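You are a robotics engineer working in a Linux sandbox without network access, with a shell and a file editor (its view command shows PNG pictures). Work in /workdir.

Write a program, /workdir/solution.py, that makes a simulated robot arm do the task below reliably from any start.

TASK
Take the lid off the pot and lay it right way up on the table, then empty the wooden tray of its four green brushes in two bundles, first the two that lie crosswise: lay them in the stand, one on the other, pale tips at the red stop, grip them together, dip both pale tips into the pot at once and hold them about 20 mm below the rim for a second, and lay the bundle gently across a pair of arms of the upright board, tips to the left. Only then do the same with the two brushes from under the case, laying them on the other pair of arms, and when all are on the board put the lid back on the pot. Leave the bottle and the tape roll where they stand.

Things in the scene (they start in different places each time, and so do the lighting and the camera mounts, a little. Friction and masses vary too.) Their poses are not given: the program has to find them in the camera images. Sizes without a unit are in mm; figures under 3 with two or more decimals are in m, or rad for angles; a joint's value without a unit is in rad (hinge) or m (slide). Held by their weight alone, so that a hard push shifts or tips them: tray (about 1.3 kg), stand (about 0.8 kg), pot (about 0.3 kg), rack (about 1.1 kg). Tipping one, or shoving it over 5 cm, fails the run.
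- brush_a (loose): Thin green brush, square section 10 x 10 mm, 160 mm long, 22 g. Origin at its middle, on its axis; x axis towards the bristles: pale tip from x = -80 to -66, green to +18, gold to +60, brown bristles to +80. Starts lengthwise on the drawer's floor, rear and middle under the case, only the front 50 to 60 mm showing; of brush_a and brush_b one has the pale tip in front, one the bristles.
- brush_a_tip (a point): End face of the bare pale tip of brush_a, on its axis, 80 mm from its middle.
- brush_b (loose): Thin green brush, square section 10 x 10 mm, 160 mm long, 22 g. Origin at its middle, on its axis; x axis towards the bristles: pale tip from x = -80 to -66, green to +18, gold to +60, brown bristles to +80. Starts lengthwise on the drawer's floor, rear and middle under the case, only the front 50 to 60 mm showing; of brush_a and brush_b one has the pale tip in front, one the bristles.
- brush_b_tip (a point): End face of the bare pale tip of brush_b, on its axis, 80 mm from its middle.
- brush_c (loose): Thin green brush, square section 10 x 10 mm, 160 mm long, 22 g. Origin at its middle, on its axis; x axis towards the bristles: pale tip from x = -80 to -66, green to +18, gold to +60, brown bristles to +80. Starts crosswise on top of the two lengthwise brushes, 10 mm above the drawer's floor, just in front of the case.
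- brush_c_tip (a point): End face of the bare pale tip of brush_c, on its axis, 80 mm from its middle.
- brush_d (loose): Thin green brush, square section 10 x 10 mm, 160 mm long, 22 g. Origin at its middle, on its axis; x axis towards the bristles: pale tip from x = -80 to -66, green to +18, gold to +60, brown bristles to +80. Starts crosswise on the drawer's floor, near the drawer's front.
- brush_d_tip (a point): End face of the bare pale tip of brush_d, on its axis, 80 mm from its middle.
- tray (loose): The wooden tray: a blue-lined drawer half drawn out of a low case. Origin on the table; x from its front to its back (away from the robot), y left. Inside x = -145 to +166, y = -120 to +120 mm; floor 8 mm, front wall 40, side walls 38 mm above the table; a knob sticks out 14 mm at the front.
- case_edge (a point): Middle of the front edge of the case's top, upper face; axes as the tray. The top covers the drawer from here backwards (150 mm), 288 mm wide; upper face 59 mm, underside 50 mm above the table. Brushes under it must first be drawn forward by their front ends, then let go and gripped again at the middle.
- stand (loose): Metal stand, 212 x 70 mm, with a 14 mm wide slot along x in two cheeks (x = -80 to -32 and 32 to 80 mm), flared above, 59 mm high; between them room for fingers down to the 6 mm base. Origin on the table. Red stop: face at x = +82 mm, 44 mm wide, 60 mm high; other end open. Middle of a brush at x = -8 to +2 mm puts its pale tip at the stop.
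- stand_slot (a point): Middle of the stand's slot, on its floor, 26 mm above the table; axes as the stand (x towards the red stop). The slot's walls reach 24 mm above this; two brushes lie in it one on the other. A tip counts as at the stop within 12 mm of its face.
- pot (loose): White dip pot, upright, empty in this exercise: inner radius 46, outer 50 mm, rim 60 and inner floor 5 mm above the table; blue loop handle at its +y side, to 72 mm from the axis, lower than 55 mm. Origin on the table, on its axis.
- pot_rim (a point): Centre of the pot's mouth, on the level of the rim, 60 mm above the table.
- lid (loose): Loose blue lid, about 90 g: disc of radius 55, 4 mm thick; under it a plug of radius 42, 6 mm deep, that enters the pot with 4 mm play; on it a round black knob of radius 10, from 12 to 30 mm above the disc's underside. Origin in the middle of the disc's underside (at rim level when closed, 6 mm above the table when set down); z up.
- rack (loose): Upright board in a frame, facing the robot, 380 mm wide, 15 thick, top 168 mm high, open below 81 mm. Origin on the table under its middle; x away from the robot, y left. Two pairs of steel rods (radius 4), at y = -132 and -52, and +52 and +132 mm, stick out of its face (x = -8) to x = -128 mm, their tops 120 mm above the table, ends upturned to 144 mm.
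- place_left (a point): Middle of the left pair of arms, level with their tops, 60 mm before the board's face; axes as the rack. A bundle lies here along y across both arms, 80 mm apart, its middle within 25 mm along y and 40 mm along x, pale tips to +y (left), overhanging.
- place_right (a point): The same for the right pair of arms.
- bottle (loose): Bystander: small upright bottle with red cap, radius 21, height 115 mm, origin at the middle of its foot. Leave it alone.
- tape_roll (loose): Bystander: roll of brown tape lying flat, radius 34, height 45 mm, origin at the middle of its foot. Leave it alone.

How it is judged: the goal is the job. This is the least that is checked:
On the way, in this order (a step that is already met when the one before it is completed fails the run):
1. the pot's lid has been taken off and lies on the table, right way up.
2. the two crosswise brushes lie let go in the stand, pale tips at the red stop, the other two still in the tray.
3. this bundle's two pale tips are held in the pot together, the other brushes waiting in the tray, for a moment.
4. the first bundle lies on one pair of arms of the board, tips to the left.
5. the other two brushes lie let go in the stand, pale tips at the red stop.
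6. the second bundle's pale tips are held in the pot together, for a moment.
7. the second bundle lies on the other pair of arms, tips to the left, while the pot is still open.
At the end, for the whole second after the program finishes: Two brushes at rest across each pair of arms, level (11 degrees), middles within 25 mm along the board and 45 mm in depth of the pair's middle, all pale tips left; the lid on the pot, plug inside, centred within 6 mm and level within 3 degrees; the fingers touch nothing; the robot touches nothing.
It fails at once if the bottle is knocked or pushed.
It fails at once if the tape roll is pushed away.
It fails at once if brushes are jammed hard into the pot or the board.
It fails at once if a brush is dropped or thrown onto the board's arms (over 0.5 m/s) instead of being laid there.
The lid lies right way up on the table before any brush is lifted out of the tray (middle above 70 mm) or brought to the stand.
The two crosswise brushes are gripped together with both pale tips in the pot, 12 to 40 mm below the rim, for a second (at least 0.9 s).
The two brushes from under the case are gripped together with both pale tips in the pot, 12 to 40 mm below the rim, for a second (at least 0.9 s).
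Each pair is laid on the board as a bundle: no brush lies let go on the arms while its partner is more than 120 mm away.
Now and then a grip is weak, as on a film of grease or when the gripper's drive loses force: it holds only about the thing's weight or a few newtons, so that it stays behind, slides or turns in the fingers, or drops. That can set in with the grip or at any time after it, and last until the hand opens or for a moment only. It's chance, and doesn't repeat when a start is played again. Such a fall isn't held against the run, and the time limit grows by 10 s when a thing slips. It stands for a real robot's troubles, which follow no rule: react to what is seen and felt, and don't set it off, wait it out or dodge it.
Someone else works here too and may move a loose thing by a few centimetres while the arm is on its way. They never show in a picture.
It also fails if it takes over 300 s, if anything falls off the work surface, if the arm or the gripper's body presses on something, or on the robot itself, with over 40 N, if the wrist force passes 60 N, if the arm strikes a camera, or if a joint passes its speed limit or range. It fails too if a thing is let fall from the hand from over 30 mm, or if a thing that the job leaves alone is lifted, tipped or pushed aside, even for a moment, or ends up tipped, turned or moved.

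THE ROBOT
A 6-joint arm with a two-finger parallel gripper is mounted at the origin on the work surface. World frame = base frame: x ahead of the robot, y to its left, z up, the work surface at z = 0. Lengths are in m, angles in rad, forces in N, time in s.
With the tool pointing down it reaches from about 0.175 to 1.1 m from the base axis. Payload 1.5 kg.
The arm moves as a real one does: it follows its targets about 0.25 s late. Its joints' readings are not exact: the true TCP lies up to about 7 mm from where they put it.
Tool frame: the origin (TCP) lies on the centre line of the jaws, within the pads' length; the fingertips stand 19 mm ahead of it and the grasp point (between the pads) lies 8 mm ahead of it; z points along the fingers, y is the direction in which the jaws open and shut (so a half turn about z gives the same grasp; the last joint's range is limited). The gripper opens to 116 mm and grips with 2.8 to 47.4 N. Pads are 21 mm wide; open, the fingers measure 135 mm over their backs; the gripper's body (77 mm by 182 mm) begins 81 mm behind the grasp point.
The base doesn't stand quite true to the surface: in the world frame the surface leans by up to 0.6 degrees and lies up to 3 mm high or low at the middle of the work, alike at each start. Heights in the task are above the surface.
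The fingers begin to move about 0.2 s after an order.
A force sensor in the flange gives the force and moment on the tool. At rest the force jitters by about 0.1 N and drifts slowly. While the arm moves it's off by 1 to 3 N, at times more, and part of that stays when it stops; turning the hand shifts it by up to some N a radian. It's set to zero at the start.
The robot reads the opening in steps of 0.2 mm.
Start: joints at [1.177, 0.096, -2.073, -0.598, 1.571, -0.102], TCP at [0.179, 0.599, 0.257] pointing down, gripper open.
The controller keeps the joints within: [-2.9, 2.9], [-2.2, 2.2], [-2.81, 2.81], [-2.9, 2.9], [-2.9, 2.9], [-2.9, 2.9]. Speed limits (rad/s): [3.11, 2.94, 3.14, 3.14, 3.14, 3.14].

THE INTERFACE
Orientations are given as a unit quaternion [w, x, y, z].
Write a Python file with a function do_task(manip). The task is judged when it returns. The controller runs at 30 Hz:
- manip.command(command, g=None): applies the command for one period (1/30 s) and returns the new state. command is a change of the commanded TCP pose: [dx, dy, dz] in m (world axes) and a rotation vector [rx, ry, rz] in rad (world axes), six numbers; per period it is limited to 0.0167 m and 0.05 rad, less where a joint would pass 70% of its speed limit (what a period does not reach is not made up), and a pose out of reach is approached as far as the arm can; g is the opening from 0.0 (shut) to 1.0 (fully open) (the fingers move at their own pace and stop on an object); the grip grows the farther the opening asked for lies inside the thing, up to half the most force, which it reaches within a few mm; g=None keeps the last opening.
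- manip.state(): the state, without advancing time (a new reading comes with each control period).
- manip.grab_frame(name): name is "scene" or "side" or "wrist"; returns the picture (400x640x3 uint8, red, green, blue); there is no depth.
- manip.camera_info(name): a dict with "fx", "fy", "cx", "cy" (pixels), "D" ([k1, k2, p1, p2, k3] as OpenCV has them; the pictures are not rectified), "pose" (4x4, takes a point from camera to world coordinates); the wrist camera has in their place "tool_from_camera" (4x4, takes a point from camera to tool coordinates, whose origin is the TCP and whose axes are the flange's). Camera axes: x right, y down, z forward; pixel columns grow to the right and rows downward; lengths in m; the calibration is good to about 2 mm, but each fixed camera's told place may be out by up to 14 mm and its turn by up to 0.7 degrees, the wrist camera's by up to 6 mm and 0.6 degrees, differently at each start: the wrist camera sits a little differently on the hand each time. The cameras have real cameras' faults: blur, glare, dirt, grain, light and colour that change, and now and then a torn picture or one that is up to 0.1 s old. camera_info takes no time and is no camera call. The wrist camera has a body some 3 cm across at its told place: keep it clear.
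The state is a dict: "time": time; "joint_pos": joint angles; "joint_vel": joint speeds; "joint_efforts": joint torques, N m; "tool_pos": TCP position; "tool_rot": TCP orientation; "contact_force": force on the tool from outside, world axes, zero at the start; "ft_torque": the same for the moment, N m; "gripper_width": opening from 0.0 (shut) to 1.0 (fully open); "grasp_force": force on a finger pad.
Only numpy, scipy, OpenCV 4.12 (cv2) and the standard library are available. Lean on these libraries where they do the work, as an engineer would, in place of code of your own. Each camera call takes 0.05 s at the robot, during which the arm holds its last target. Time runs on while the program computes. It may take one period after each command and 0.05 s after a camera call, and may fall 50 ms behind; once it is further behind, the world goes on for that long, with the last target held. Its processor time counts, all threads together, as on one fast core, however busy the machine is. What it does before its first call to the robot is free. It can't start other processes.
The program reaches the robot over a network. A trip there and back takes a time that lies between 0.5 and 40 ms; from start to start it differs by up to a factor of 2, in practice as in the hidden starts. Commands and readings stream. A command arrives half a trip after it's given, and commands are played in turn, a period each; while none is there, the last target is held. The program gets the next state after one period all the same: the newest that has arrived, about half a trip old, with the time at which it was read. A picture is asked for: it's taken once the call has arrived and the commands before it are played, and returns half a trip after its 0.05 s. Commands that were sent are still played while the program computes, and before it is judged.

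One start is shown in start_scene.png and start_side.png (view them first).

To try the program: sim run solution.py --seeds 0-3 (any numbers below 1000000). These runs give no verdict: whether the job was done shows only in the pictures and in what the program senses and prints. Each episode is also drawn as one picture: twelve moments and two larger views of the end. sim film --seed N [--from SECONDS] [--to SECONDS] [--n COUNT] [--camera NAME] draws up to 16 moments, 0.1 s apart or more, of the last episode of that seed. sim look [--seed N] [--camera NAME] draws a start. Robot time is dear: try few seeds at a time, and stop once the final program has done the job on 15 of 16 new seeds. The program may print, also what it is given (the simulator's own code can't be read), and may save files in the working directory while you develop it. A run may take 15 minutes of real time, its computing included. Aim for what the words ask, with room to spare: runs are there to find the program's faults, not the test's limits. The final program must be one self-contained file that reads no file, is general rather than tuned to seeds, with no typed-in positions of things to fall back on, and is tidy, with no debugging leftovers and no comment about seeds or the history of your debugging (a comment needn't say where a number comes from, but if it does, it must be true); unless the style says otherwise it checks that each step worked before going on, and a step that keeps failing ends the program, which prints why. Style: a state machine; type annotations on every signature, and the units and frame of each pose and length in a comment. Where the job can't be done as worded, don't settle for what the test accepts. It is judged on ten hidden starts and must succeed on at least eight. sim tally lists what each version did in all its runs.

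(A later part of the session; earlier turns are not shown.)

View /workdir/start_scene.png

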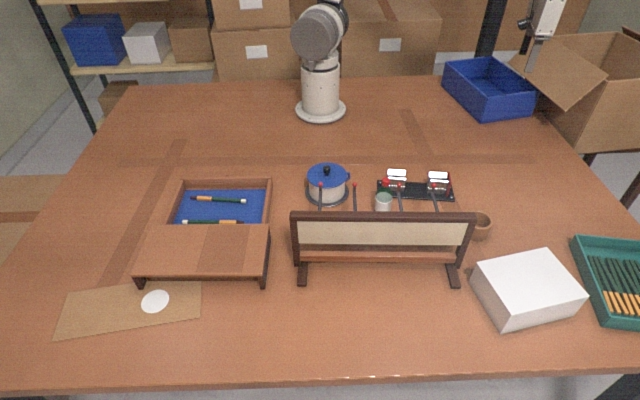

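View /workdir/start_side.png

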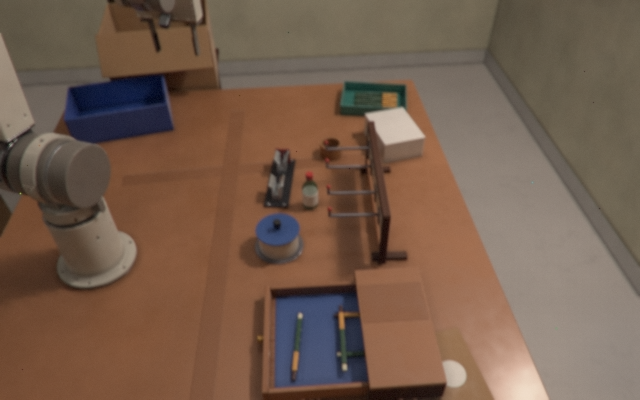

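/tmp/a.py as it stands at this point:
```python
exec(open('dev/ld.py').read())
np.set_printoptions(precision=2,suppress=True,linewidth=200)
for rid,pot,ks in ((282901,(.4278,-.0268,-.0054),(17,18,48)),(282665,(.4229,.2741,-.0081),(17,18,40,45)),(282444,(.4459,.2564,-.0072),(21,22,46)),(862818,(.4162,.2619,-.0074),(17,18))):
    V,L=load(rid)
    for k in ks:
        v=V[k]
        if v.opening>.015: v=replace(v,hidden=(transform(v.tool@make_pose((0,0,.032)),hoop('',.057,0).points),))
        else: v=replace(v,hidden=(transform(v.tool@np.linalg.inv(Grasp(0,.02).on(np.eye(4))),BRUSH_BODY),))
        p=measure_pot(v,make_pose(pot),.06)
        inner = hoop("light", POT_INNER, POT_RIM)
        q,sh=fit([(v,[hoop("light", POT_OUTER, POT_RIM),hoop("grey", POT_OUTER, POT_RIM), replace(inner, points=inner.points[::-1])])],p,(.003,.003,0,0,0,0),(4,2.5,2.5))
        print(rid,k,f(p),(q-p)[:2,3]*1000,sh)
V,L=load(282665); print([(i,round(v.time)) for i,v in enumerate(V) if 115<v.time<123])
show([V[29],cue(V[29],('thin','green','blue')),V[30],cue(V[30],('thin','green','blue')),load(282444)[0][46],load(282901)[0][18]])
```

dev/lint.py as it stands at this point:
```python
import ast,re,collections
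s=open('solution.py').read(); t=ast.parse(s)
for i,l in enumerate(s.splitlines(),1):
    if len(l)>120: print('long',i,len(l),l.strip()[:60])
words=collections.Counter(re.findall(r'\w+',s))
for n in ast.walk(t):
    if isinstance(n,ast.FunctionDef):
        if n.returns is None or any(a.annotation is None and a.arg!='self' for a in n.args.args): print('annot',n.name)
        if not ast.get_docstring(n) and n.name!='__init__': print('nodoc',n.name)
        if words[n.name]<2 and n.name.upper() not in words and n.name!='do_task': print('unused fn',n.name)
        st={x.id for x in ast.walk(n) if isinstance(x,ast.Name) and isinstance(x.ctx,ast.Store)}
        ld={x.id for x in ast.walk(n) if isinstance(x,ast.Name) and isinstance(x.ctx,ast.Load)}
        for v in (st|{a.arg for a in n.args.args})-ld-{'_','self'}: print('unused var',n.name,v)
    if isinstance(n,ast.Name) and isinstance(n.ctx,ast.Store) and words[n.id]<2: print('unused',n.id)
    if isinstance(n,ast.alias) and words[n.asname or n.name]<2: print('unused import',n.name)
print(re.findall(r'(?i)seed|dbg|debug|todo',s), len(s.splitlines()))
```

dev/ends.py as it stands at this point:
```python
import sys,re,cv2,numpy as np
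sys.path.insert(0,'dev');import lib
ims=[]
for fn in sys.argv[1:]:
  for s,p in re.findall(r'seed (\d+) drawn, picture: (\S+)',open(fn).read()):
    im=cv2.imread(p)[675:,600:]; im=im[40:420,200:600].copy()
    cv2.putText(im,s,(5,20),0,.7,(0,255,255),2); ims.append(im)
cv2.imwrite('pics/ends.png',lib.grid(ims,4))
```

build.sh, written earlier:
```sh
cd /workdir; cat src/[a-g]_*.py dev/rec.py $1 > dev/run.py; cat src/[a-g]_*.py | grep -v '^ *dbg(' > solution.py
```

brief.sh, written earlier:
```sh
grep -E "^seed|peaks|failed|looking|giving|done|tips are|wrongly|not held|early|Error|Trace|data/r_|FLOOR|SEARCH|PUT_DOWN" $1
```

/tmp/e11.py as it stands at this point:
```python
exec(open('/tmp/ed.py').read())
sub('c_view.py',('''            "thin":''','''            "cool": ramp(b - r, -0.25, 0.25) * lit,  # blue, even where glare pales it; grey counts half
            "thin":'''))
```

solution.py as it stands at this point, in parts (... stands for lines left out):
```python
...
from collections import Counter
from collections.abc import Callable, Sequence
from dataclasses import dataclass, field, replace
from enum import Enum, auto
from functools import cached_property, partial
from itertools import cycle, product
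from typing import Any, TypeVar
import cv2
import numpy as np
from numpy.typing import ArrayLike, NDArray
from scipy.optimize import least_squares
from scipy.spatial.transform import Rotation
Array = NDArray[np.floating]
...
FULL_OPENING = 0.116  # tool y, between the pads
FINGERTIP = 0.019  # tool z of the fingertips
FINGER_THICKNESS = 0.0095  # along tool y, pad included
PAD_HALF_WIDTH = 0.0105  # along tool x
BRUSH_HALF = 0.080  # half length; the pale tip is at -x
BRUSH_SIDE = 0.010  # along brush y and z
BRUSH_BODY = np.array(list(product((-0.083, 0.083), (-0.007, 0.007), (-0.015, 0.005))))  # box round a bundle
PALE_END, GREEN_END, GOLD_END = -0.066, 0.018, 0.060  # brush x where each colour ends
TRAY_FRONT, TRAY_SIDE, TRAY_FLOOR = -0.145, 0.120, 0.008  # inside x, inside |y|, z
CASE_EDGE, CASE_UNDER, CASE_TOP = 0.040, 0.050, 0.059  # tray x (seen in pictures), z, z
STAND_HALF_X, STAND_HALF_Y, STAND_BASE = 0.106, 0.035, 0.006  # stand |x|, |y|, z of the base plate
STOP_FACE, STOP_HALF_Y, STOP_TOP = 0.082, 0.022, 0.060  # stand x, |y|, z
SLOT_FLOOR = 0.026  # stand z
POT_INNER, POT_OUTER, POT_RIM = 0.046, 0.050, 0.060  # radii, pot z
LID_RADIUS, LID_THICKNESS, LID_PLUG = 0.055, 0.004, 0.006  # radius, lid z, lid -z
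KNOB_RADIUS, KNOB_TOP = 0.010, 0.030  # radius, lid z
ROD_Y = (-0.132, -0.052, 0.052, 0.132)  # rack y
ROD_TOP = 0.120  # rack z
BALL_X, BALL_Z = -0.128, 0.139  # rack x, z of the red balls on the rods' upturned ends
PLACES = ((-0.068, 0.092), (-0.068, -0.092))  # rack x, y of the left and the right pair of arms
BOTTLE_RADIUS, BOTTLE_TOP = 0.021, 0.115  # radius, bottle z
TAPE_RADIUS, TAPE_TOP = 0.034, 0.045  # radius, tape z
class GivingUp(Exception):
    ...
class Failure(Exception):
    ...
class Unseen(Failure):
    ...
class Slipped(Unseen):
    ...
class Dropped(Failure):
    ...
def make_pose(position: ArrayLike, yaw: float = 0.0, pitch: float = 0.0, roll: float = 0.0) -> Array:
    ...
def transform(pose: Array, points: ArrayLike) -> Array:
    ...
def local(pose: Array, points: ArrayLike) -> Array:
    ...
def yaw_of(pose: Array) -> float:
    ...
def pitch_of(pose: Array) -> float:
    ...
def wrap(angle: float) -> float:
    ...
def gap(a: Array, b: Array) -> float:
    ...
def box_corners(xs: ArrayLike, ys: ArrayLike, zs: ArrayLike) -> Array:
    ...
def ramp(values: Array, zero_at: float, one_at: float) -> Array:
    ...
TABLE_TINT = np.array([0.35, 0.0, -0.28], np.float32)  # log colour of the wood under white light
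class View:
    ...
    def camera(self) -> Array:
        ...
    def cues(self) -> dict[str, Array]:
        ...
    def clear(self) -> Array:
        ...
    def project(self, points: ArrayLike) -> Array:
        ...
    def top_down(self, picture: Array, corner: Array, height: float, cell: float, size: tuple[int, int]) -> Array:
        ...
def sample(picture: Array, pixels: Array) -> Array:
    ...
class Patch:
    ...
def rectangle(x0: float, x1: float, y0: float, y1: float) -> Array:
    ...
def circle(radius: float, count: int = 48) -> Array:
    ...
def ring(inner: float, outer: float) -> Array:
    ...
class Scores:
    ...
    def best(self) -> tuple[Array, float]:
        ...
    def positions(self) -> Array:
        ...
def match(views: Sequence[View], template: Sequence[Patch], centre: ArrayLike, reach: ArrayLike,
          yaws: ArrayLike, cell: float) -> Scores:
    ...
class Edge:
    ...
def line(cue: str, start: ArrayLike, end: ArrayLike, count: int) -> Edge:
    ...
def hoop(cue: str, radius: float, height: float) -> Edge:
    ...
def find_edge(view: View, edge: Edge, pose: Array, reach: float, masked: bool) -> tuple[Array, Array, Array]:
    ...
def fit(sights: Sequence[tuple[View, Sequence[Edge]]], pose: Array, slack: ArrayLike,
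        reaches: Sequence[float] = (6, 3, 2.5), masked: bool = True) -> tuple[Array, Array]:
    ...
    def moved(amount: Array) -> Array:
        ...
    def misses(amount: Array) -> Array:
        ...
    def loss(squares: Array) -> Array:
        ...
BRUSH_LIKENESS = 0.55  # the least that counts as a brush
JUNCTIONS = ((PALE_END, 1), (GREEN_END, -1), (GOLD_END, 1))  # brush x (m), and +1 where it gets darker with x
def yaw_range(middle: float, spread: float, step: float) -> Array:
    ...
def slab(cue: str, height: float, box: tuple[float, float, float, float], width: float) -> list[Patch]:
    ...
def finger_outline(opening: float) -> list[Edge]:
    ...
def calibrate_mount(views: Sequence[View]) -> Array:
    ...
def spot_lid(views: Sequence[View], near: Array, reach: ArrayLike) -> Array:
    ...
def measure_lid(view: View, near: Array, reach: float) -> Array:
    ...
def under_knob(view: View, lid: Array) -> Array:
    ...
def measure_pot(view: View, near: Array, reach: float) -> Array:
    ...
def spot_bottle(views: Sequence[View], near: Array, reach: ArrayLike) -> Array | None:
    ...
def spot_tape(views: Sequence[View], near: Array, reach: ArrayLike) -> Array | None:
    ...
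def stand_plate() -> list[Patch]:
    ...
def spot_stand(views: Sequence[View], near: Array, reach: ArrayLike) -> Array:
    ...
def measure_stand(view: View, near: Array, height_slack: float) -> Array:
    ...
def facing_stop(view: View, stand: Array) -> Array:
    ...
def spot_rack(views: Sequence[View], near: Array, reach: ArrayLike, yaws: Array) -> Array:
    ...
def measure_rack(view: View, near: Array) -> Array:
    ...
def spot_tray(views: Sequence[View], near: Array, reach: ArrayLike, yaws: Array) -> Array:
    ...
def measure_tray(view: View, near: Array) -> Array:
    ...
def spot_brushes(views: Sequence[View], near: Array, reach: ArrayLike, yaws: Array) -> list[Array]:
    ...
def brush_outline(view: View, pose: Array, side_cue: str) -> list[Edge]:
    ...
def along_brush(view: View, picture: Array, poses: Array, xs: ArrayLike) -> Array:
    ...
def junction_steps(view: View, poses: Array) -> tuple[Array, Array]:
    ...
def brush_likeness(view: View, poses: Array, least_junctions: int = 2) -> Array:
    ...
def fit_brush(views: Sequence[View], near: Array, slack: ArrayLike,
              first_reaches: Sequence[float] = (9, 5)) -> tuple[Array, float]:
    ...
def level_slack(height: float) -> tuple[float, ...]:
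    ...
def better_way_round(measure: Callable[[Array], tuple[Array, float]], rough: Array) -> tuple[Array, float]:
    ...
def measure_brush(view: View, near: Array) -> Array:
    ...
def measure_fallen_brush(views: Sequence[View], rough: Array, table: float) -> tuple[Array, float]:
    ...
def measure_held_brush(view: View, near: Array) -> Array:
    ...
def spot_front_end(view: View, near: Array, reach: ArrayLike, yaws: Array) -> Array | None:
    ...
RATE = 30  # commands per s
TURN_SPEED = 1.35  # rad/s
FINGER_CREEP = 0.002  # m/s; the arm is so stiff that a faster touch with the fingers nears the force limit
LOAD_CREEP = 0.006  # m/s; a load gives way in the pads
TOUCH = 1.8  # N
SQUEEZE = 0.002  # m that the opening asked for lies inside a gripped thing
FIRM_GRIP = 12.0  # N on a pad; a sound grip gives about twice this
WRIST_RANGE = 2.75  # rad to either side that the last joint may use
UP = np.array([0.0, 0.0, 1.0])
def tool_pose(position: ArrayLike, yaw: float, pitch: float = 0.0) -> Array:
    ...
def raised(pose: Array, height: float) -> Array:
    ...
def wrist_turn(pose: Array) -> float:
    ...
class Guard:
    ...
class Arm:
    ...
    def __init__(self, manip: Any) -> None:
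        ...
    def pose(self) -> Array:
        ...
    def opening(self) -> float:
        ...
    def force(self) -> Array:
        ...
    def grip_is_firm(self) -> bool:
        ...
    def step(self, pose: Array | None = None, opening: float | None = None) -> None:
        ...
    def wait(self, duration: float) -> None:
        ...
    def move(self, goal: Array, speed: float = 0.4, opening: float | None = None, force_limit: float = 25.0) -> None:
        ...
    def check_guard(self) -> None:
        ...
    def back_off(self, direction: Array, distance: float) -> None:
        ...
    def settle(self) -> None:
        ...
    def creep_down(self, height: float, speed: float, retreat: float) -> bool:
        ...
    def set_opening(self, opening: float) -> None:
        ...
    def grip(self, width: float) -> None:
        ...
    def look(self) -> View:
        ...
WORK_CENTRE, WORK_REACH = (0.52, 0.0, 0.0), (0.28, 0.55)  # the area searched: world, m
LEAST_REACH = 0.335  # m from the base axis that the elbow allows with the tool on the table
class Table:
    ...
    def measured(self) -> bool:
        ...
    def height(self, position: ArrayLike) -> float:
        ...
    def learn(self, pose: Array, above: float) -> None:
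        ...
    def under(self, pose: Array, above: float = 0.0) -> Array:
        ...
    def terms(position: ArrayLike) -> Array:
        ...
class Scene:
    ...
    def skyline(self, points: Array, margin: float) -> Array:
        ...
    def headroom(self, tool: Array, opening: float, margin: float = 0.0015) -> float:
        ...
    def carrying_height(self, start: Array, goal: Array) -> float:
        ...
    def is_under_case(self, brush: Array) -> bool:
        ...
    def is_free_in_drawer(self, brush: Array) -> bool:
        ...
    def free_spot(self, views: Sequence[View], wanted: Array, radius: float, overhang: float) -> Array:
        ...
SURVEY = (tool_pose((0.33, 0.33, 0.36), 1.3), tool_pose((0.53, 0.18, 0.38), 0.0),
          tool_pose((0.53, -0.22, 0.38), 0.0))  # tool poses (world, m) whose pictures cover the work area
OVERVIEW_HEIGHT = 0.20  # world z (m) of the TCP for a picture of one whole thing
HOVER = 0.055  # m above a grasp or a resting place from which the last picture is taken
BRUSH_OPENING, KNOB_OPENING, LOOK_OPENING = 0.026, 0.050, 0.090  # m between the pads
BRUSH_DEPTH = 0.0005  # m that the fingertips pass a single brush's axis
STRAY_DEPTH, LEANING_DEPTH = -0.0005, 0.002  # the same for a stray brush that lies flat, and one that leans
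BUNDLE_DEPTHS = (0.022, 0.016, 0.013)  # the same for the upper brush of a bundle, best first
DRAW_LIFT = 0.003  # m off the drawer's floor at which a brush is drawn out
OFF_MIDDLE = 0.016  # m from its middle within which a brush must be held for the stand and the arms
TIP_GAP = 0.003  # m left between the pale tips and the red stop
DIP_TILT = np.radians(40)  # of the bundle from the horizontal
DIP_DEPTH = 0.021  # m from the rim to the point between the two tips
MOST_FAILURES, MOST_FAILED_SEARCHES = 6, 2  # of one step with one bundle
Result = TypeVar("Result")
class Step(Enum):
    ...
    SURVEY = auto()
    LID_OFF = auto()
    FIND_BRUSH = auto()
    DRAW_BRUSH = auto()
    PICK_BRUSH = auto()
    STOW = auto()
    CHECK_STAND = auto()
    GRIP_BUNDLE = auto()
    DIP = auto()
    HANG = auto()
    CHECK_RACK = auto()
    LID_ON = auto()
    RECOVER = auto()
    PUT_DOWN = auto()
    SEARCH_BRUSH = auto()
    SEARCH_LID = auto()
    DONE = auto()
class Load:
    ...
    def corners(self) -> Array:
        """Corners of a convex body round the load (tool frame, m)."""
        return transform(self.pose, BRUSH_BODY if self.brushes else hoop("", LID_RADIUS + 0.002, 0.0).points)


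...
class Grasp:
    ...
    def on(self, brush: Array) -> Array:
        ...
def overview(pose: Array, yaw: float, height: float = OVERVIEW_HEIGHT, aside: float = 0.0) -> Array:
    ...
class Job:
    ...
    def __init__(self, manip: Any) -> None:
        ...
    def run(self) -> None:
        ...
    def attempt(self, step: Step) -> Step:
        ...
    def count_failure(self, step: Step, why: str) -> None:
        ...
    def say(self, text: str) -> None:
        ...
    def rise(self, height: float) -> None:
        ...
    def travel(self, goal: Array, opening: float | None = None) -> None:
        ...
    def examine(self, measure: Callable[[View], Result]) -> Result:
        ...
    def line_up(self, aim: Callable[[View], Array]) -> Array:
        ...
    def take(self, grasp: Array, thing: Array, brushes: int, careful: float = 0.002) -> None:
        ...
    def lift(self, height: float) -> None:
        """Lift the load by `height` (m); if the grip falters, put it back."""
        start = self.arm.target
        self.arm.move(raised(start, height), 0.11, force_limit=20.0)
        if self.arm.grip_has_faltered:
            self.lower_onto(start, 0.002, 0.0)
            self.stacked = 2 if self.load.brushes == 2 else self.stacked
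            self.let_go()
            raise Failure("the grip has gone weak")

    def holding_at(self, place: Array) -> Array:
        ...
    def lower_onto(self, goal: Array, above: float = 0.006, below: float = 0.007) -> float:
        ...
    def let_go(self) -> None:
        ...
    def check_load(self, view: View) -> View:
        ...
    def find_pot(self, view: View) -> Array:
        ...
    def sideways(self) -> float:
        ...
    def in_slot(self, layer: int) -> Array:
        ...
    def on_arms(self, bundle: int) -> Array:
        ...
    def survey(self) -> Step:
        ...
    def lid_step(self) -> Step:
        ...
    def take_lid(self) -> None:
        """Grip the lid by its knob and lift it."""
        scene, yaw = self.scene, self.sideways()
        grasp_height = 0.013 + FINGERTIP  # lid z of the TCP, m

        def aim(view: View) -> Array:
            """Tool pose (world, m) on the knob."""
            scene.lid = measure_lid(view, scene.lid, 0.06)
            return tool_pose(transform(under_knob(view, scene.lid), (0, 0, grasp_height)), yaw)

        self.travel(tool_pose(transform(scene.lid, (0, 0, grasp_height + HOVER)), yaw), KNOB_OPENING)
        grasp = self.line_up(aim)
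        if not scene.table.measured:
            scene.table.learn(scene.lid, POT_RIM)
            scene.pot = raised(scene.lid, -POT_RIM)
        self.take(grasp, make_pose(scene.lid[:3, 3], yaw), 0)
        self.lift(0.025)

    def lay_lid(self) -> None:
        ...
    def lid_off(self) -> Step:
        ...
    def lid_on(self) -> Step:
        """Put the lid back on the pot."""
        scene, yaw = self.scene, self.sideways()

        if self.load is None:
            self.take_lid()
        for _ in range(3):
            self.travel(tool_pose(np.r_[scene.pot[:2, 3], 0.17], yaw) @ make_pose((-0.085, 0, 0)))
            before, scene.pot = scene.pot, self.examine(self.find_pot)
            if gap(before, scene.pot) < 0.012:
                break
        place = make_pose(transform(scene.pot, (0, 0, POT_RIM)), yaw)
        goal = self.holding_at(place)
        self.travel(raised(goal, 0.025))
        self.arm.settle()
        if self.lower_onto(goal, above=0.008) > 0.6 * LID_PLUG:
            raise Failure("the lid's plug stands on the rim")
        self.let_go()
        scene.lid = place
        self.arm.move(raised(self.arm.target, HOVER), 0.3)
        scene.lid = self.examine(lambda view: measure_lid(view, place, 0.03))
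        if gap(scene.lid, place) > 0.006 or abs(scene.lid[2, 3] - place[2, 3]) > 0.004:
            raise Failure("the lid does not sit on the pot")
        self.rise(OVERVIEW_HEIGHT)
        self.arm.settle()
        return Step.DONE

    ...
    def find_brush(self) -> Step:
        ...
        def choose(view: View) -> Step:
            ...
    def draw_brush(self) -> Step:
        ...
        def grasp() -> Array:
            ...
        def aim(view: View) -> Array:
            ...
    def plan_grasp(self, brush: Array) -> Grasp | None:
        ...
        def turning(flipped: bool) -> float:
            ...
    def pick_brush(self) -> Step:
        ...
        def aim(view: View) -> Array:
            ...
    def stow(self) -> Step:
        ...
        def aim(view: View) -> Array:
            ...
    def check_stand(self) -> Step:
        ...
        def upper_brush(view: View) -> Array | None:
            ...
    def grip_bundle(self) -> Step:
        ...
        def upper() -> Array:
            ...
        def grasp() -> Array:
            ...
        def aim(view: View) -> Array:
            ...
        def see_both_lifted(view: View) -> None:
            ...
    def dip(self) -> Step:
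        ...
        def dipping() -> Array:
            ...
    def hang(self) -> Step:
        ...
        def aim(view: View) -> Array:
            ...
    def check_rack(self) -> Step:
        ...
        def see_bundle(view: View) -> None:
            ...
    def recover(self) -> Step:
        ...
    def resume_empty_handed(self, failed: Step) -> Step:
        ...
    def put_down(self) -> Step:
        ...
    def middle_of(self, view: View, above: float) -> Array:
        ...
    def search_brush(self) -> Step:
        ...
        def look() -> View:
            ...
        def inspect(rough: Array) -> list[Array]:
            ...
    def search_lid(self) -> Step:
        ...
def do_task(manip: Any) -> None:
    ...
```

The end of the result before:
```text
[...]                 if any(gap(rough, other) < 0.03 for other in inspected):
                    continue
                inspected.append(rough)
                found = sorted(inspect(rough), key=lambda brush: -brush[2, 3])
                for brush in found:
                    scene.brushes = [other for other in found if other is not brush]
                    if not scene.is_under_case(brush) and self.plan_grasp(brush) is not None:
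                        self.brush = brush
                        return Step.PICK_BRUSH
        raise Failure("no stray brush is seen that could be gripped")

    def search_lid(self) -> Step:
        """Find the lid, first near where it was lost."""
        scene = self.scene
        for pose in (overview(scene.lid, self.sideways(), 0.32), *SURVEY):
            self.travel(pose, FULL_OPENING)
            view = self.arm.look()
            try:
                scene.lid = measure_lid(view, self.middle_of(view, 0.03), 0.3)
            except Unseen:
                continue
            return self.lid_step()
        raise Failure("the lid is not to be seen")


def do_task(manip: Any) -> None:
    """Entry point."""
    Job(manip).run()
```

```bash
cd /workdir && cat > /tmp/a.py <<'E'
exec(open('dev/ld.py').read())
for rid in (282901,282619,282665,282444):
    V,L=load(rid)
    k=np.flatnonzero((L[1:,11]>12)&(L[:-1,11]<=12))
    print(rid,'pose-target at grip',((L[k,3]-L[k,6])*1000).round(1))
    d=np.diff(L[:,6]); m=np.abs(d+.0002)<1e-6; e=np.flatnonzero(m[:-1]&~m[1:])
    print('   lead while creeping',((L[e,3]-L[e,6])*1000).round(1))
E
python3 /tmp/a.py
```

```text
282901 pose-target at grip [0.8 0.9 0.8 0.8 0.7 1.  1.  0.9 0.8 0.8 0.8 0.8 0.8]
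   lead while creeping [2.5 2.4 2.6 2.4 2.  2.4 2.5 2.4]
282619 pose-target at grip [0.8 0.9 0.8 0.8 0.5 0.8 0.8 0.8 0.8 0.8]
   lead while creeping [2.5 2.1 2.4 2.5 2.  2.4 2.5 2.5]
282665 pose-target at grip [0.8 0.7 0.8 0.8 0.7 0.8 0.8 0.8 0.8 0.9]
   lead while creeping [2.4 2.1 2.4 2.5 2.  2.2 2.4 2.4]
282444 pose-target at grip [0.8 0.9 0.8 0.8 0.5 0.8 0.6 0.8 0.8 0.8 0.8 0.8]
   lead while creeping [2.4 2.2 2.3 2.3 2.5 2.2 2.3 2.4 2.4]
```

```bash
cd /workdir && cat > /tmp/e14.py <<'E'
exec(open('/tmp/ed.py').read())
sub('g_job.py',
('''            self.lower_onto(start, 0.002, 0.0)
''','''            self.lower_onto(raised(start, 0.003), 0.0, 0.0)  # a weak grip feels no touch, so stay off the floor
'''),
('''        scene, yaw = self.scene, self.sideways()

        if self.load is None:''','''        scene, yaw = self.scene, self.sideways()
        if self.load is None:'''),
('''        return transform(self.pose, BRUSH_BODY if self.brushes else hoop("", LID_RADIUS + 0.002, 0.0).points)
''','''        disc = np.pad(circle(LID_RADIUS + 0.002), ((0, 0), (0, 1)))  # lid frame, m
        return transform(self.pose, BRUSH_BODY if self.brushes else disc)
'''))
E
python3 /tmp/e14.py; sh dev/build.sh; python3 dev/lint.py; md5sum solution.py; sim run solution.py --seeds 600-603 > f1.txt; sh dev/brief.sh f1.txt | grep -v drawn | cut -c1-200;  sim run solution.py --seeds 604-607 > f2.txt; sh dev/brief.sh f2.txt | grep -v drawn | cut -c1-200; python3 dev/ends.py f1.txt f2.txt
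```

View /workdir/pics/ends.png

```text
[] 1786
6b6af7ed550cdca422d548a54be90fdb  solution.py
seed 600: ran (185.42 s, 3.66 s of it while the program computed)
  peaks (forces smoothed over 0.04 s; joint_speed as a share of its limit): {'wrist_N': 8.91, 'joint_speed': 0.58}
      75.4 s  the tips are 17 and 24 mm below the rim
     157.6 s  the tips are 17 and 24 mm below the rim
     184.1 s  the job is done
seed 601: ran (186.79 s, 3.2 s of it while the program computed)
  peaks (forces smoothed over 0.04 s; joint_speed as a share of its limit): {'wrist_N': 9.9, 'joint_speed': 0.6}
      76.1 s  the tips are 17 and 24 mm below the rim
     159.0 s  the tips are 17 and 24 mm below the rim
     185.4 s  the job is done
seed 602: ran (197.31 s, 3.33 s of it while the program computed)
  peaks (forces smoothed over 0.04 s; joint_speed as a share of its limit): {'wrist_N': 10.21, 'joint_speed': 0.58}
      75.8 s  the tips are 16 and 24 mm below the rim
     159.0 s  the tips are 16 and 24 mm below the rim
     175.4 s  LID_ON failed: the grip is only 5.7 N
     176.7 s  SEARCH_LID
     196.0 s  the job is done
seed 603: ran (182.44 s, 3.14 s of it while the program computed)
  peaks (forces smoothed over 0.04 s; joint_speed as a share of its limit): {'wrist_N': 8.74, 'joint_speed': 0.56}
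      73.9 s  the tips are 16 and 24 mm below the rim
     154.8 s  the tips are 16 and 24 mm below the rim
     181.1 s  the job is done
seed 604: ran (197.68 s, 3.74 s of it while the program computed)
  peaks (forces smoothed over 0.04 s; joint_speed as a share of its limit): {'wrist_N': 9.62, 'joint_speed': 0.57}; upsets: ['stand was moved 19 mm at 16.1 s']
      77.2 s  the tips are 16 and 24 mm below the rim
     137.1 s  PICK_BRUSH failed: the grip is only 5.6 N
     169.0 s  the tips are 16 and 24 mm below the rim
     196.3 s  the job is done
seed 605: ran (194.47 s, 3.75 s of it while the program computed)
  peaks (forces smoothed over 0.04 s; joint_speed as a share of its limit): {'wrist_N': 9.59, 'joint_speed': 0.58}
      75.5 s  the tips are 16 and 24 mm below the rim
     149.4 s  GRIP_BUNDLE failed: the grip is only 5.6 N
     165.7 s  the tips are 16 and 24 mm below the rim
     193.1 s  the job is done
seed 606: ran (214.84 s, 4.47 s of it while the program computed)
  peaks (forces smoothed over 0.04 s; joint_speed as a share of its limit): {'wrist_N': 8.97, 'joint_speed': 0.58}; upsets: ['stand was moved 31 mm at 8.8 s']
      52.2 s  PICK_BRUSH failed: the grip is only 5.4 N
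      62.6 s  PICK_BRUSH failed: the grip is only 1.4 N
      95.7 s  the tips are 16 and 24 mm below the rim
     113.3 s  DRAW_BRUSH failed: the grip is only 4.2 N
     186.9 s  the tips are 16 and 24 mm below the rim
     213.5 s  the job is done
seed 607: ran (187.61 s, 4.03 s of it while the program computed)
  peaks (forces smoothed over 0.04 s; joint_speed as a share of its limit): {'wrist_N': 9.31, 'joint_speed': 0.59}; upsets: ['stand was moved 21 mm at 9.3 s']
      76.4 s  the tips are 17 and 24 mm below the rim
     159.4 s  the tips are 17 and 24 mm below the rim
     186.3 s  the job is done
```

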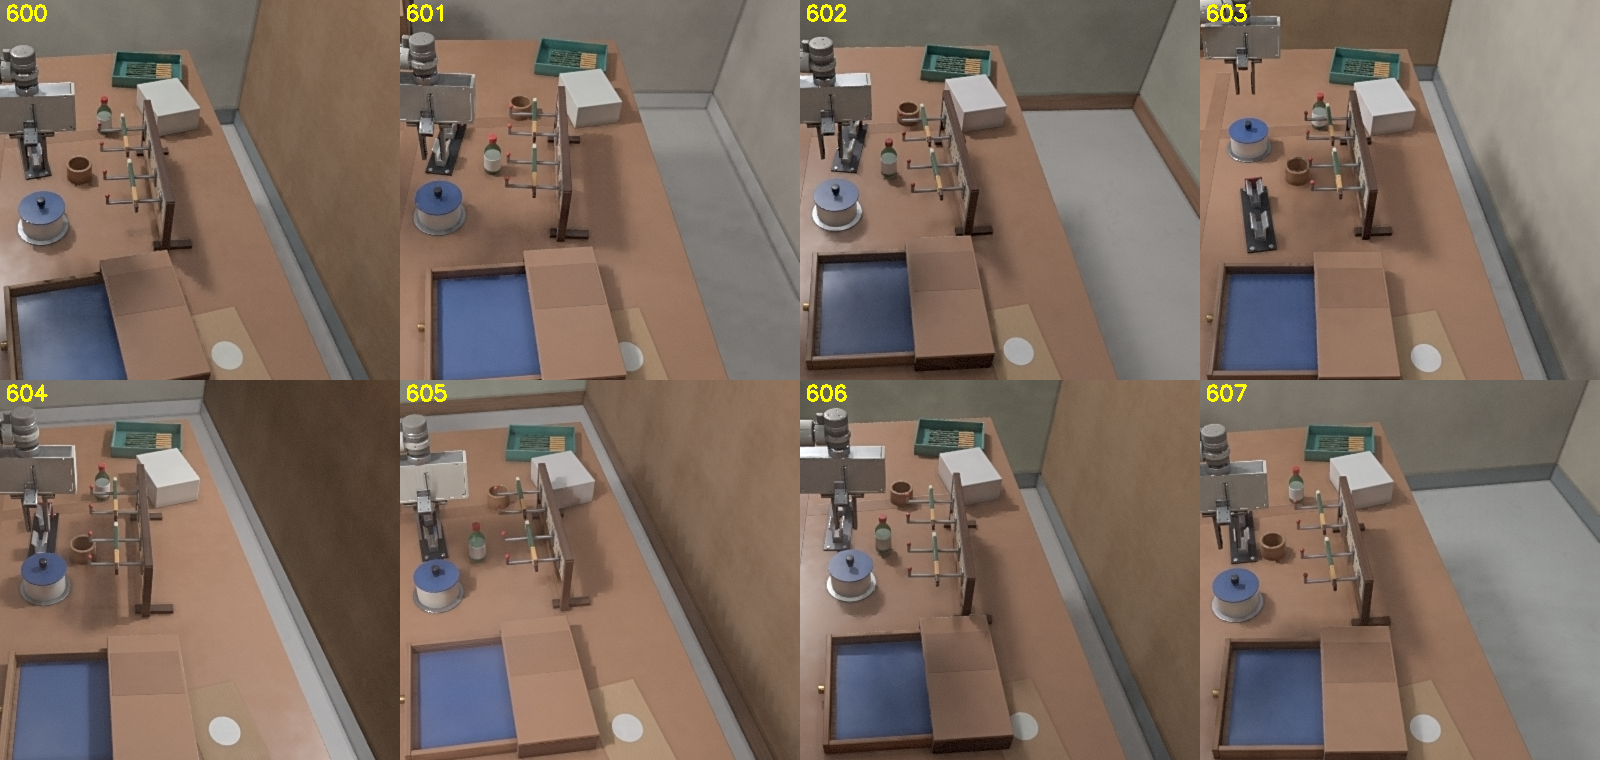

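```bash
cd /workdir && sim run solution.py --seeds 608-611 > f3.txt; sh dev/brief.sh f3.txt | grep -v drawn | cut -c1-200;  sim run solution.py --seeds 612-615 > f4.txt; sh dev/brief.sh f4.txt | grep -v drawn | cut -c1-200; python3 dev/ends.py f3.txt f4.txt; md5sum solution.py
```

View /workdir/pics/ends.png

```text
seed 608: ran (191.84 s, 4.78 s of it while the program computed)
  peaks (forces smoothed over 0.04 s; joint_speed as a share of its limit): {'wrist_N': 9.49, 'joint_speed': 0.59}; upsets: ['stand was moved 16 mm at 11.2 s']
      78.2 s  the tips are 16 and 24 mm below the rim
     162.8 s  the tips are 16 and 24 mm below the rim
     190.5 s  the job is done
seed 609: ran (185.16 s, 3.5 s of it while the program computed)
  peaks (forces smoothed over 0.04 s; joint_speed as a share of its limit): {'wrist_N': 10.29, 'joint_speed': 0.55}; upsets: ['stand was moved 28 mm at 10.5 s']
      76.2 s  the tips are 16 and 24 mm below the rim
     158.0 s  the tips are 16 and 24 mm below the rim
     183.8 s  the job is done
seed 610: ran (201.81 s, 3.73 s of it while the program computed)
  peaks (forces smoothed over 0.04 s; joint_speed as a share of its limit): {'wrist_N': 10.29, 'joint_speed': 0.59}
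      75.7 s  the tips are 16 and 24 mm below the rim
     151.7 s  GRIP_BUNDLE failed: the bundle is not held well
     173.5 s  the tips are 17 and 24 mm below the rim
     200.5 s  the job is done
seed 611: ran (185.72 s, 3.4 s of it while the program computed)
  peaks (forces smoothed over 0.04 s; joint_speed as a share of its limit): {'wrist_N': 9.18, 'joint_speed': 0.59}
      75.9 s  the tips are 16 and 24 mm below the rim
     157.1 s  the tips are 16 and 24 mm below the rim
     184.4 s  the job is done
seed 612: ran (194.84 s, 3.83 s of it while the program computed)
  peaks (forces smoothed over 0.04 s; joint_speed as a share of its limit): {'wrist_N': 10.3, 'joint_speed': 0.55}
      67.4 s  GRIP_BUNDLE failed: the grip is only 11.9 N
      84.4 s  the tips are 16 and 24 mm below the rim
     167.0 s  the tips are 16 and 24 mm below the rim
     193.5 s  the job is done
seed 613: ran (198.6 s, 4.08 s of it while the program computed)
  peaks (forces smoothed over 0.04 s; joint_speed as a share of its limit): {'wrist_N': 8.89, 'joint_speed': 0.57}
      68.3 s  GRIP_BUNDLE failed: the grip is only 4.2 N
      85.2 s  the tips are 16 and 24 mm below the rim
     169.7 s  the tips are 16 and 24 mm below the rim
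     197.3 s  the job is done
seed 614: ran (196.39 s, 4.59 s of it while the program computed)
  peaks (forces smoothed over 0.04 s; joint_speed as a share of its limit): {'wrist_N': 9.35, 'joint_speed': 0.58}
      76.5 s  the tips are 16 and 24 mm below the rim
     135.9 s  PICK_BRUSH failed: the grip is only 4.2 N
     168.5 s  the tips are 16 and 24 mm below the rim
     195.1 s  the job is done
seed 615: ran (187.83 s, 3.97 s of it while the program computed)
  peaks (forces smoothed over 0.04 s; joint_speed as a share of its limit): {'wrist_N': 9.2, 'joint_speed': 0.56}; upsets: ['stand was moved 25 mm at 11.2 s']
      76.7 s  the tips are 16 and 24 mm below the rim
     159.6 s  the tips are 16 and 24 mm below the rim
     186.5 s  the job is done
6b6af7ed550cdca422d548a54be90fdb  solution.py
```

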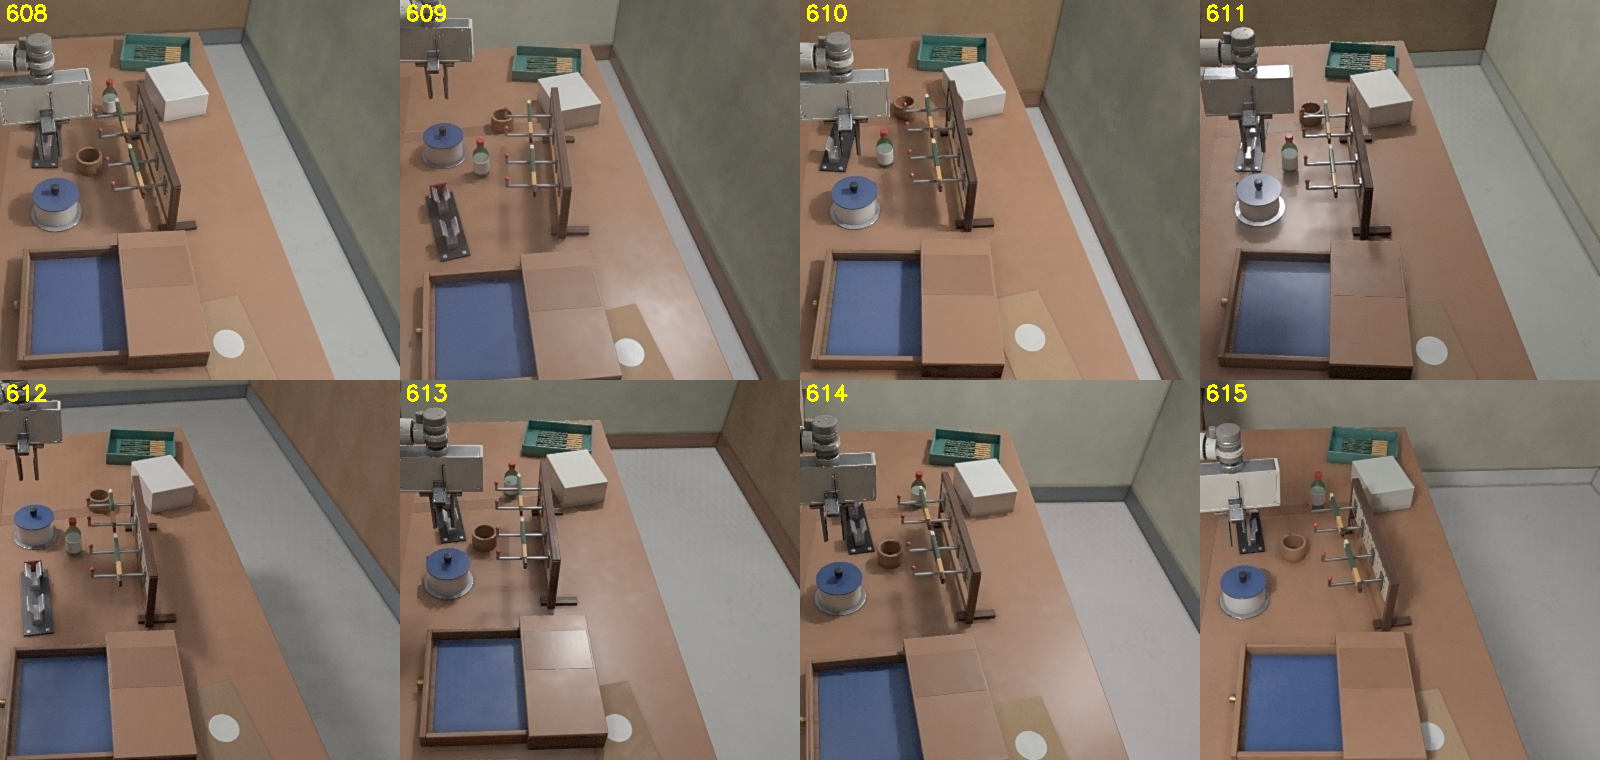

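```bash
cd /workdir && sed -n '/seed 610:/,/seed 611:/p' f3.txt | tail -8; sim film --seed 610 --from 181 --to 186 --n 6 --camera wrist; cp $(ls -t pics/part_*_610.png | head -1) pics/p.png; sim tally | cut -c1-200 | tail -50; grep -n "open(\|import " solution.py; grep -c "failed:" f1.txt f2.txt f3.txt f4.txt
```

View /workdir/pics/p.png

```text
     160.0 s  GRIP_BUNDLE
     166.6 s  DIP
     173.5 s  the tips are 17 and 24 mm below the rim
     174.8 s  HANG
     181.4 s  CHECK_RACK
     183.2 s  LID_ON
     200.5 s  the job is done
seed 611: ran (185.72 s, 3.4 s of it while the program computed)
picture: /workdir/pics/part_9_610.png
versions 1-13: 37 runs
version 14, solution.py: 1 runs, on seeds 104; peak wrist force 12 N, highest fall 1 mm, largest shift of a thing to be left alone 0 mm
version 15, dev/run.py: 2 runs, on seeds 5,7; peak wrist force 41 N, highest fall 105 mm, largest shift of a thing to be left alone 0 mm
version 16, solution.py: 4 runs, on seeds 200-203; peak wrist force 18 N, highest fall 1 mm, largest shift of a thing to be left alone 0 mm
version 17, dev/run2.py: 2 runs, on seeds 200,203; peak wrist force 22 N, highest fall 0 mm, largest shift of a thing to be left alone 0 mm
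version 18, solution.py: 2 runs, on seeds 200,203; peak wrist force 12 N, highest fall 1 mm, largest shift of a thing to be left alone 0 mm
version 19, solution.py: 8 runs, on seeds 300-307; peak wrist force 61 N, highest fall 105 mm, largest shift of a thing to be left alone 0 mm
version 20, dev/run2.py: 2 runs, on seeds 305-306; peak wrist force 1 N, highest fall 0 mm, largest shift of a thing to be left alone 0 mm
version 21, dev/run.py: 8 runs, on seeds 305-306,400-405; peak wrist force 2 N, highest fall 0 mm, largest shift of a thing to be left alone 0 mm
version 22, dev/run.py: 12 runs, on seeds 406-417; peak wrist force 2 N, highest fall 0 mm, largest shift of a thing to be left alone 0 mm
version 23, dev/run.py: 4 runs, on seeds 305-307,400; peak wrist force 13 N, highest fall 1 mm, largest shift of a thing to be left alone 0 mm
version 24, solution.py: 8 runs, on seeds 500-507; peak wrist force 12 N, highest fall 1 mm, largest shift of a thing to be left alone 0 mm
version 25, solution.py as it stands: 16 runs, on seeds 600-615; peak wrist force 10 N, highest fall 1 mm, largest shift of a thing to be left alone 0 mm
11:from collections import Counter
12:from collections.abc import Callable, Sequence
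13:from dataclasses import dataclass, field, replace
14:from enum import Enum, auto
15:from functools import cached_property, partial
16:from itertools import cycle, product
17:from typing import Any, TypeVar
19:import cv2
20:import numpy as np
21:from numpy.typing import ArrayLike, NDArray
22:from scipy.optimize import least_squares
23:from scipy.spatial.transform import Rotation
f1.txt:1
f2.txt:5
f3.txt:1
f4.txt:3
```

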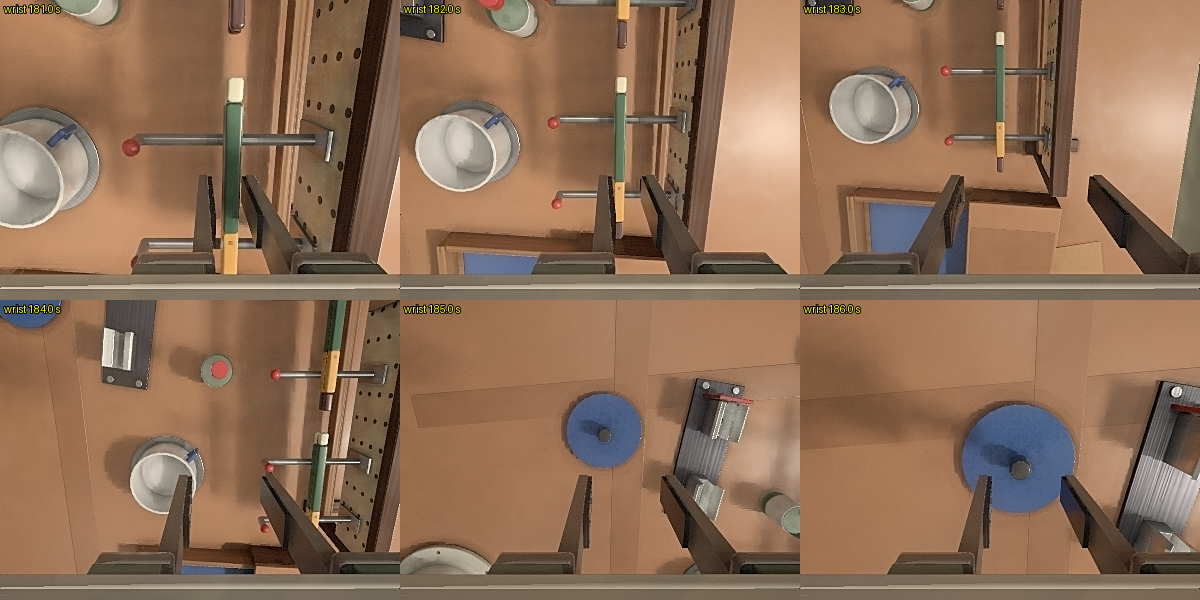

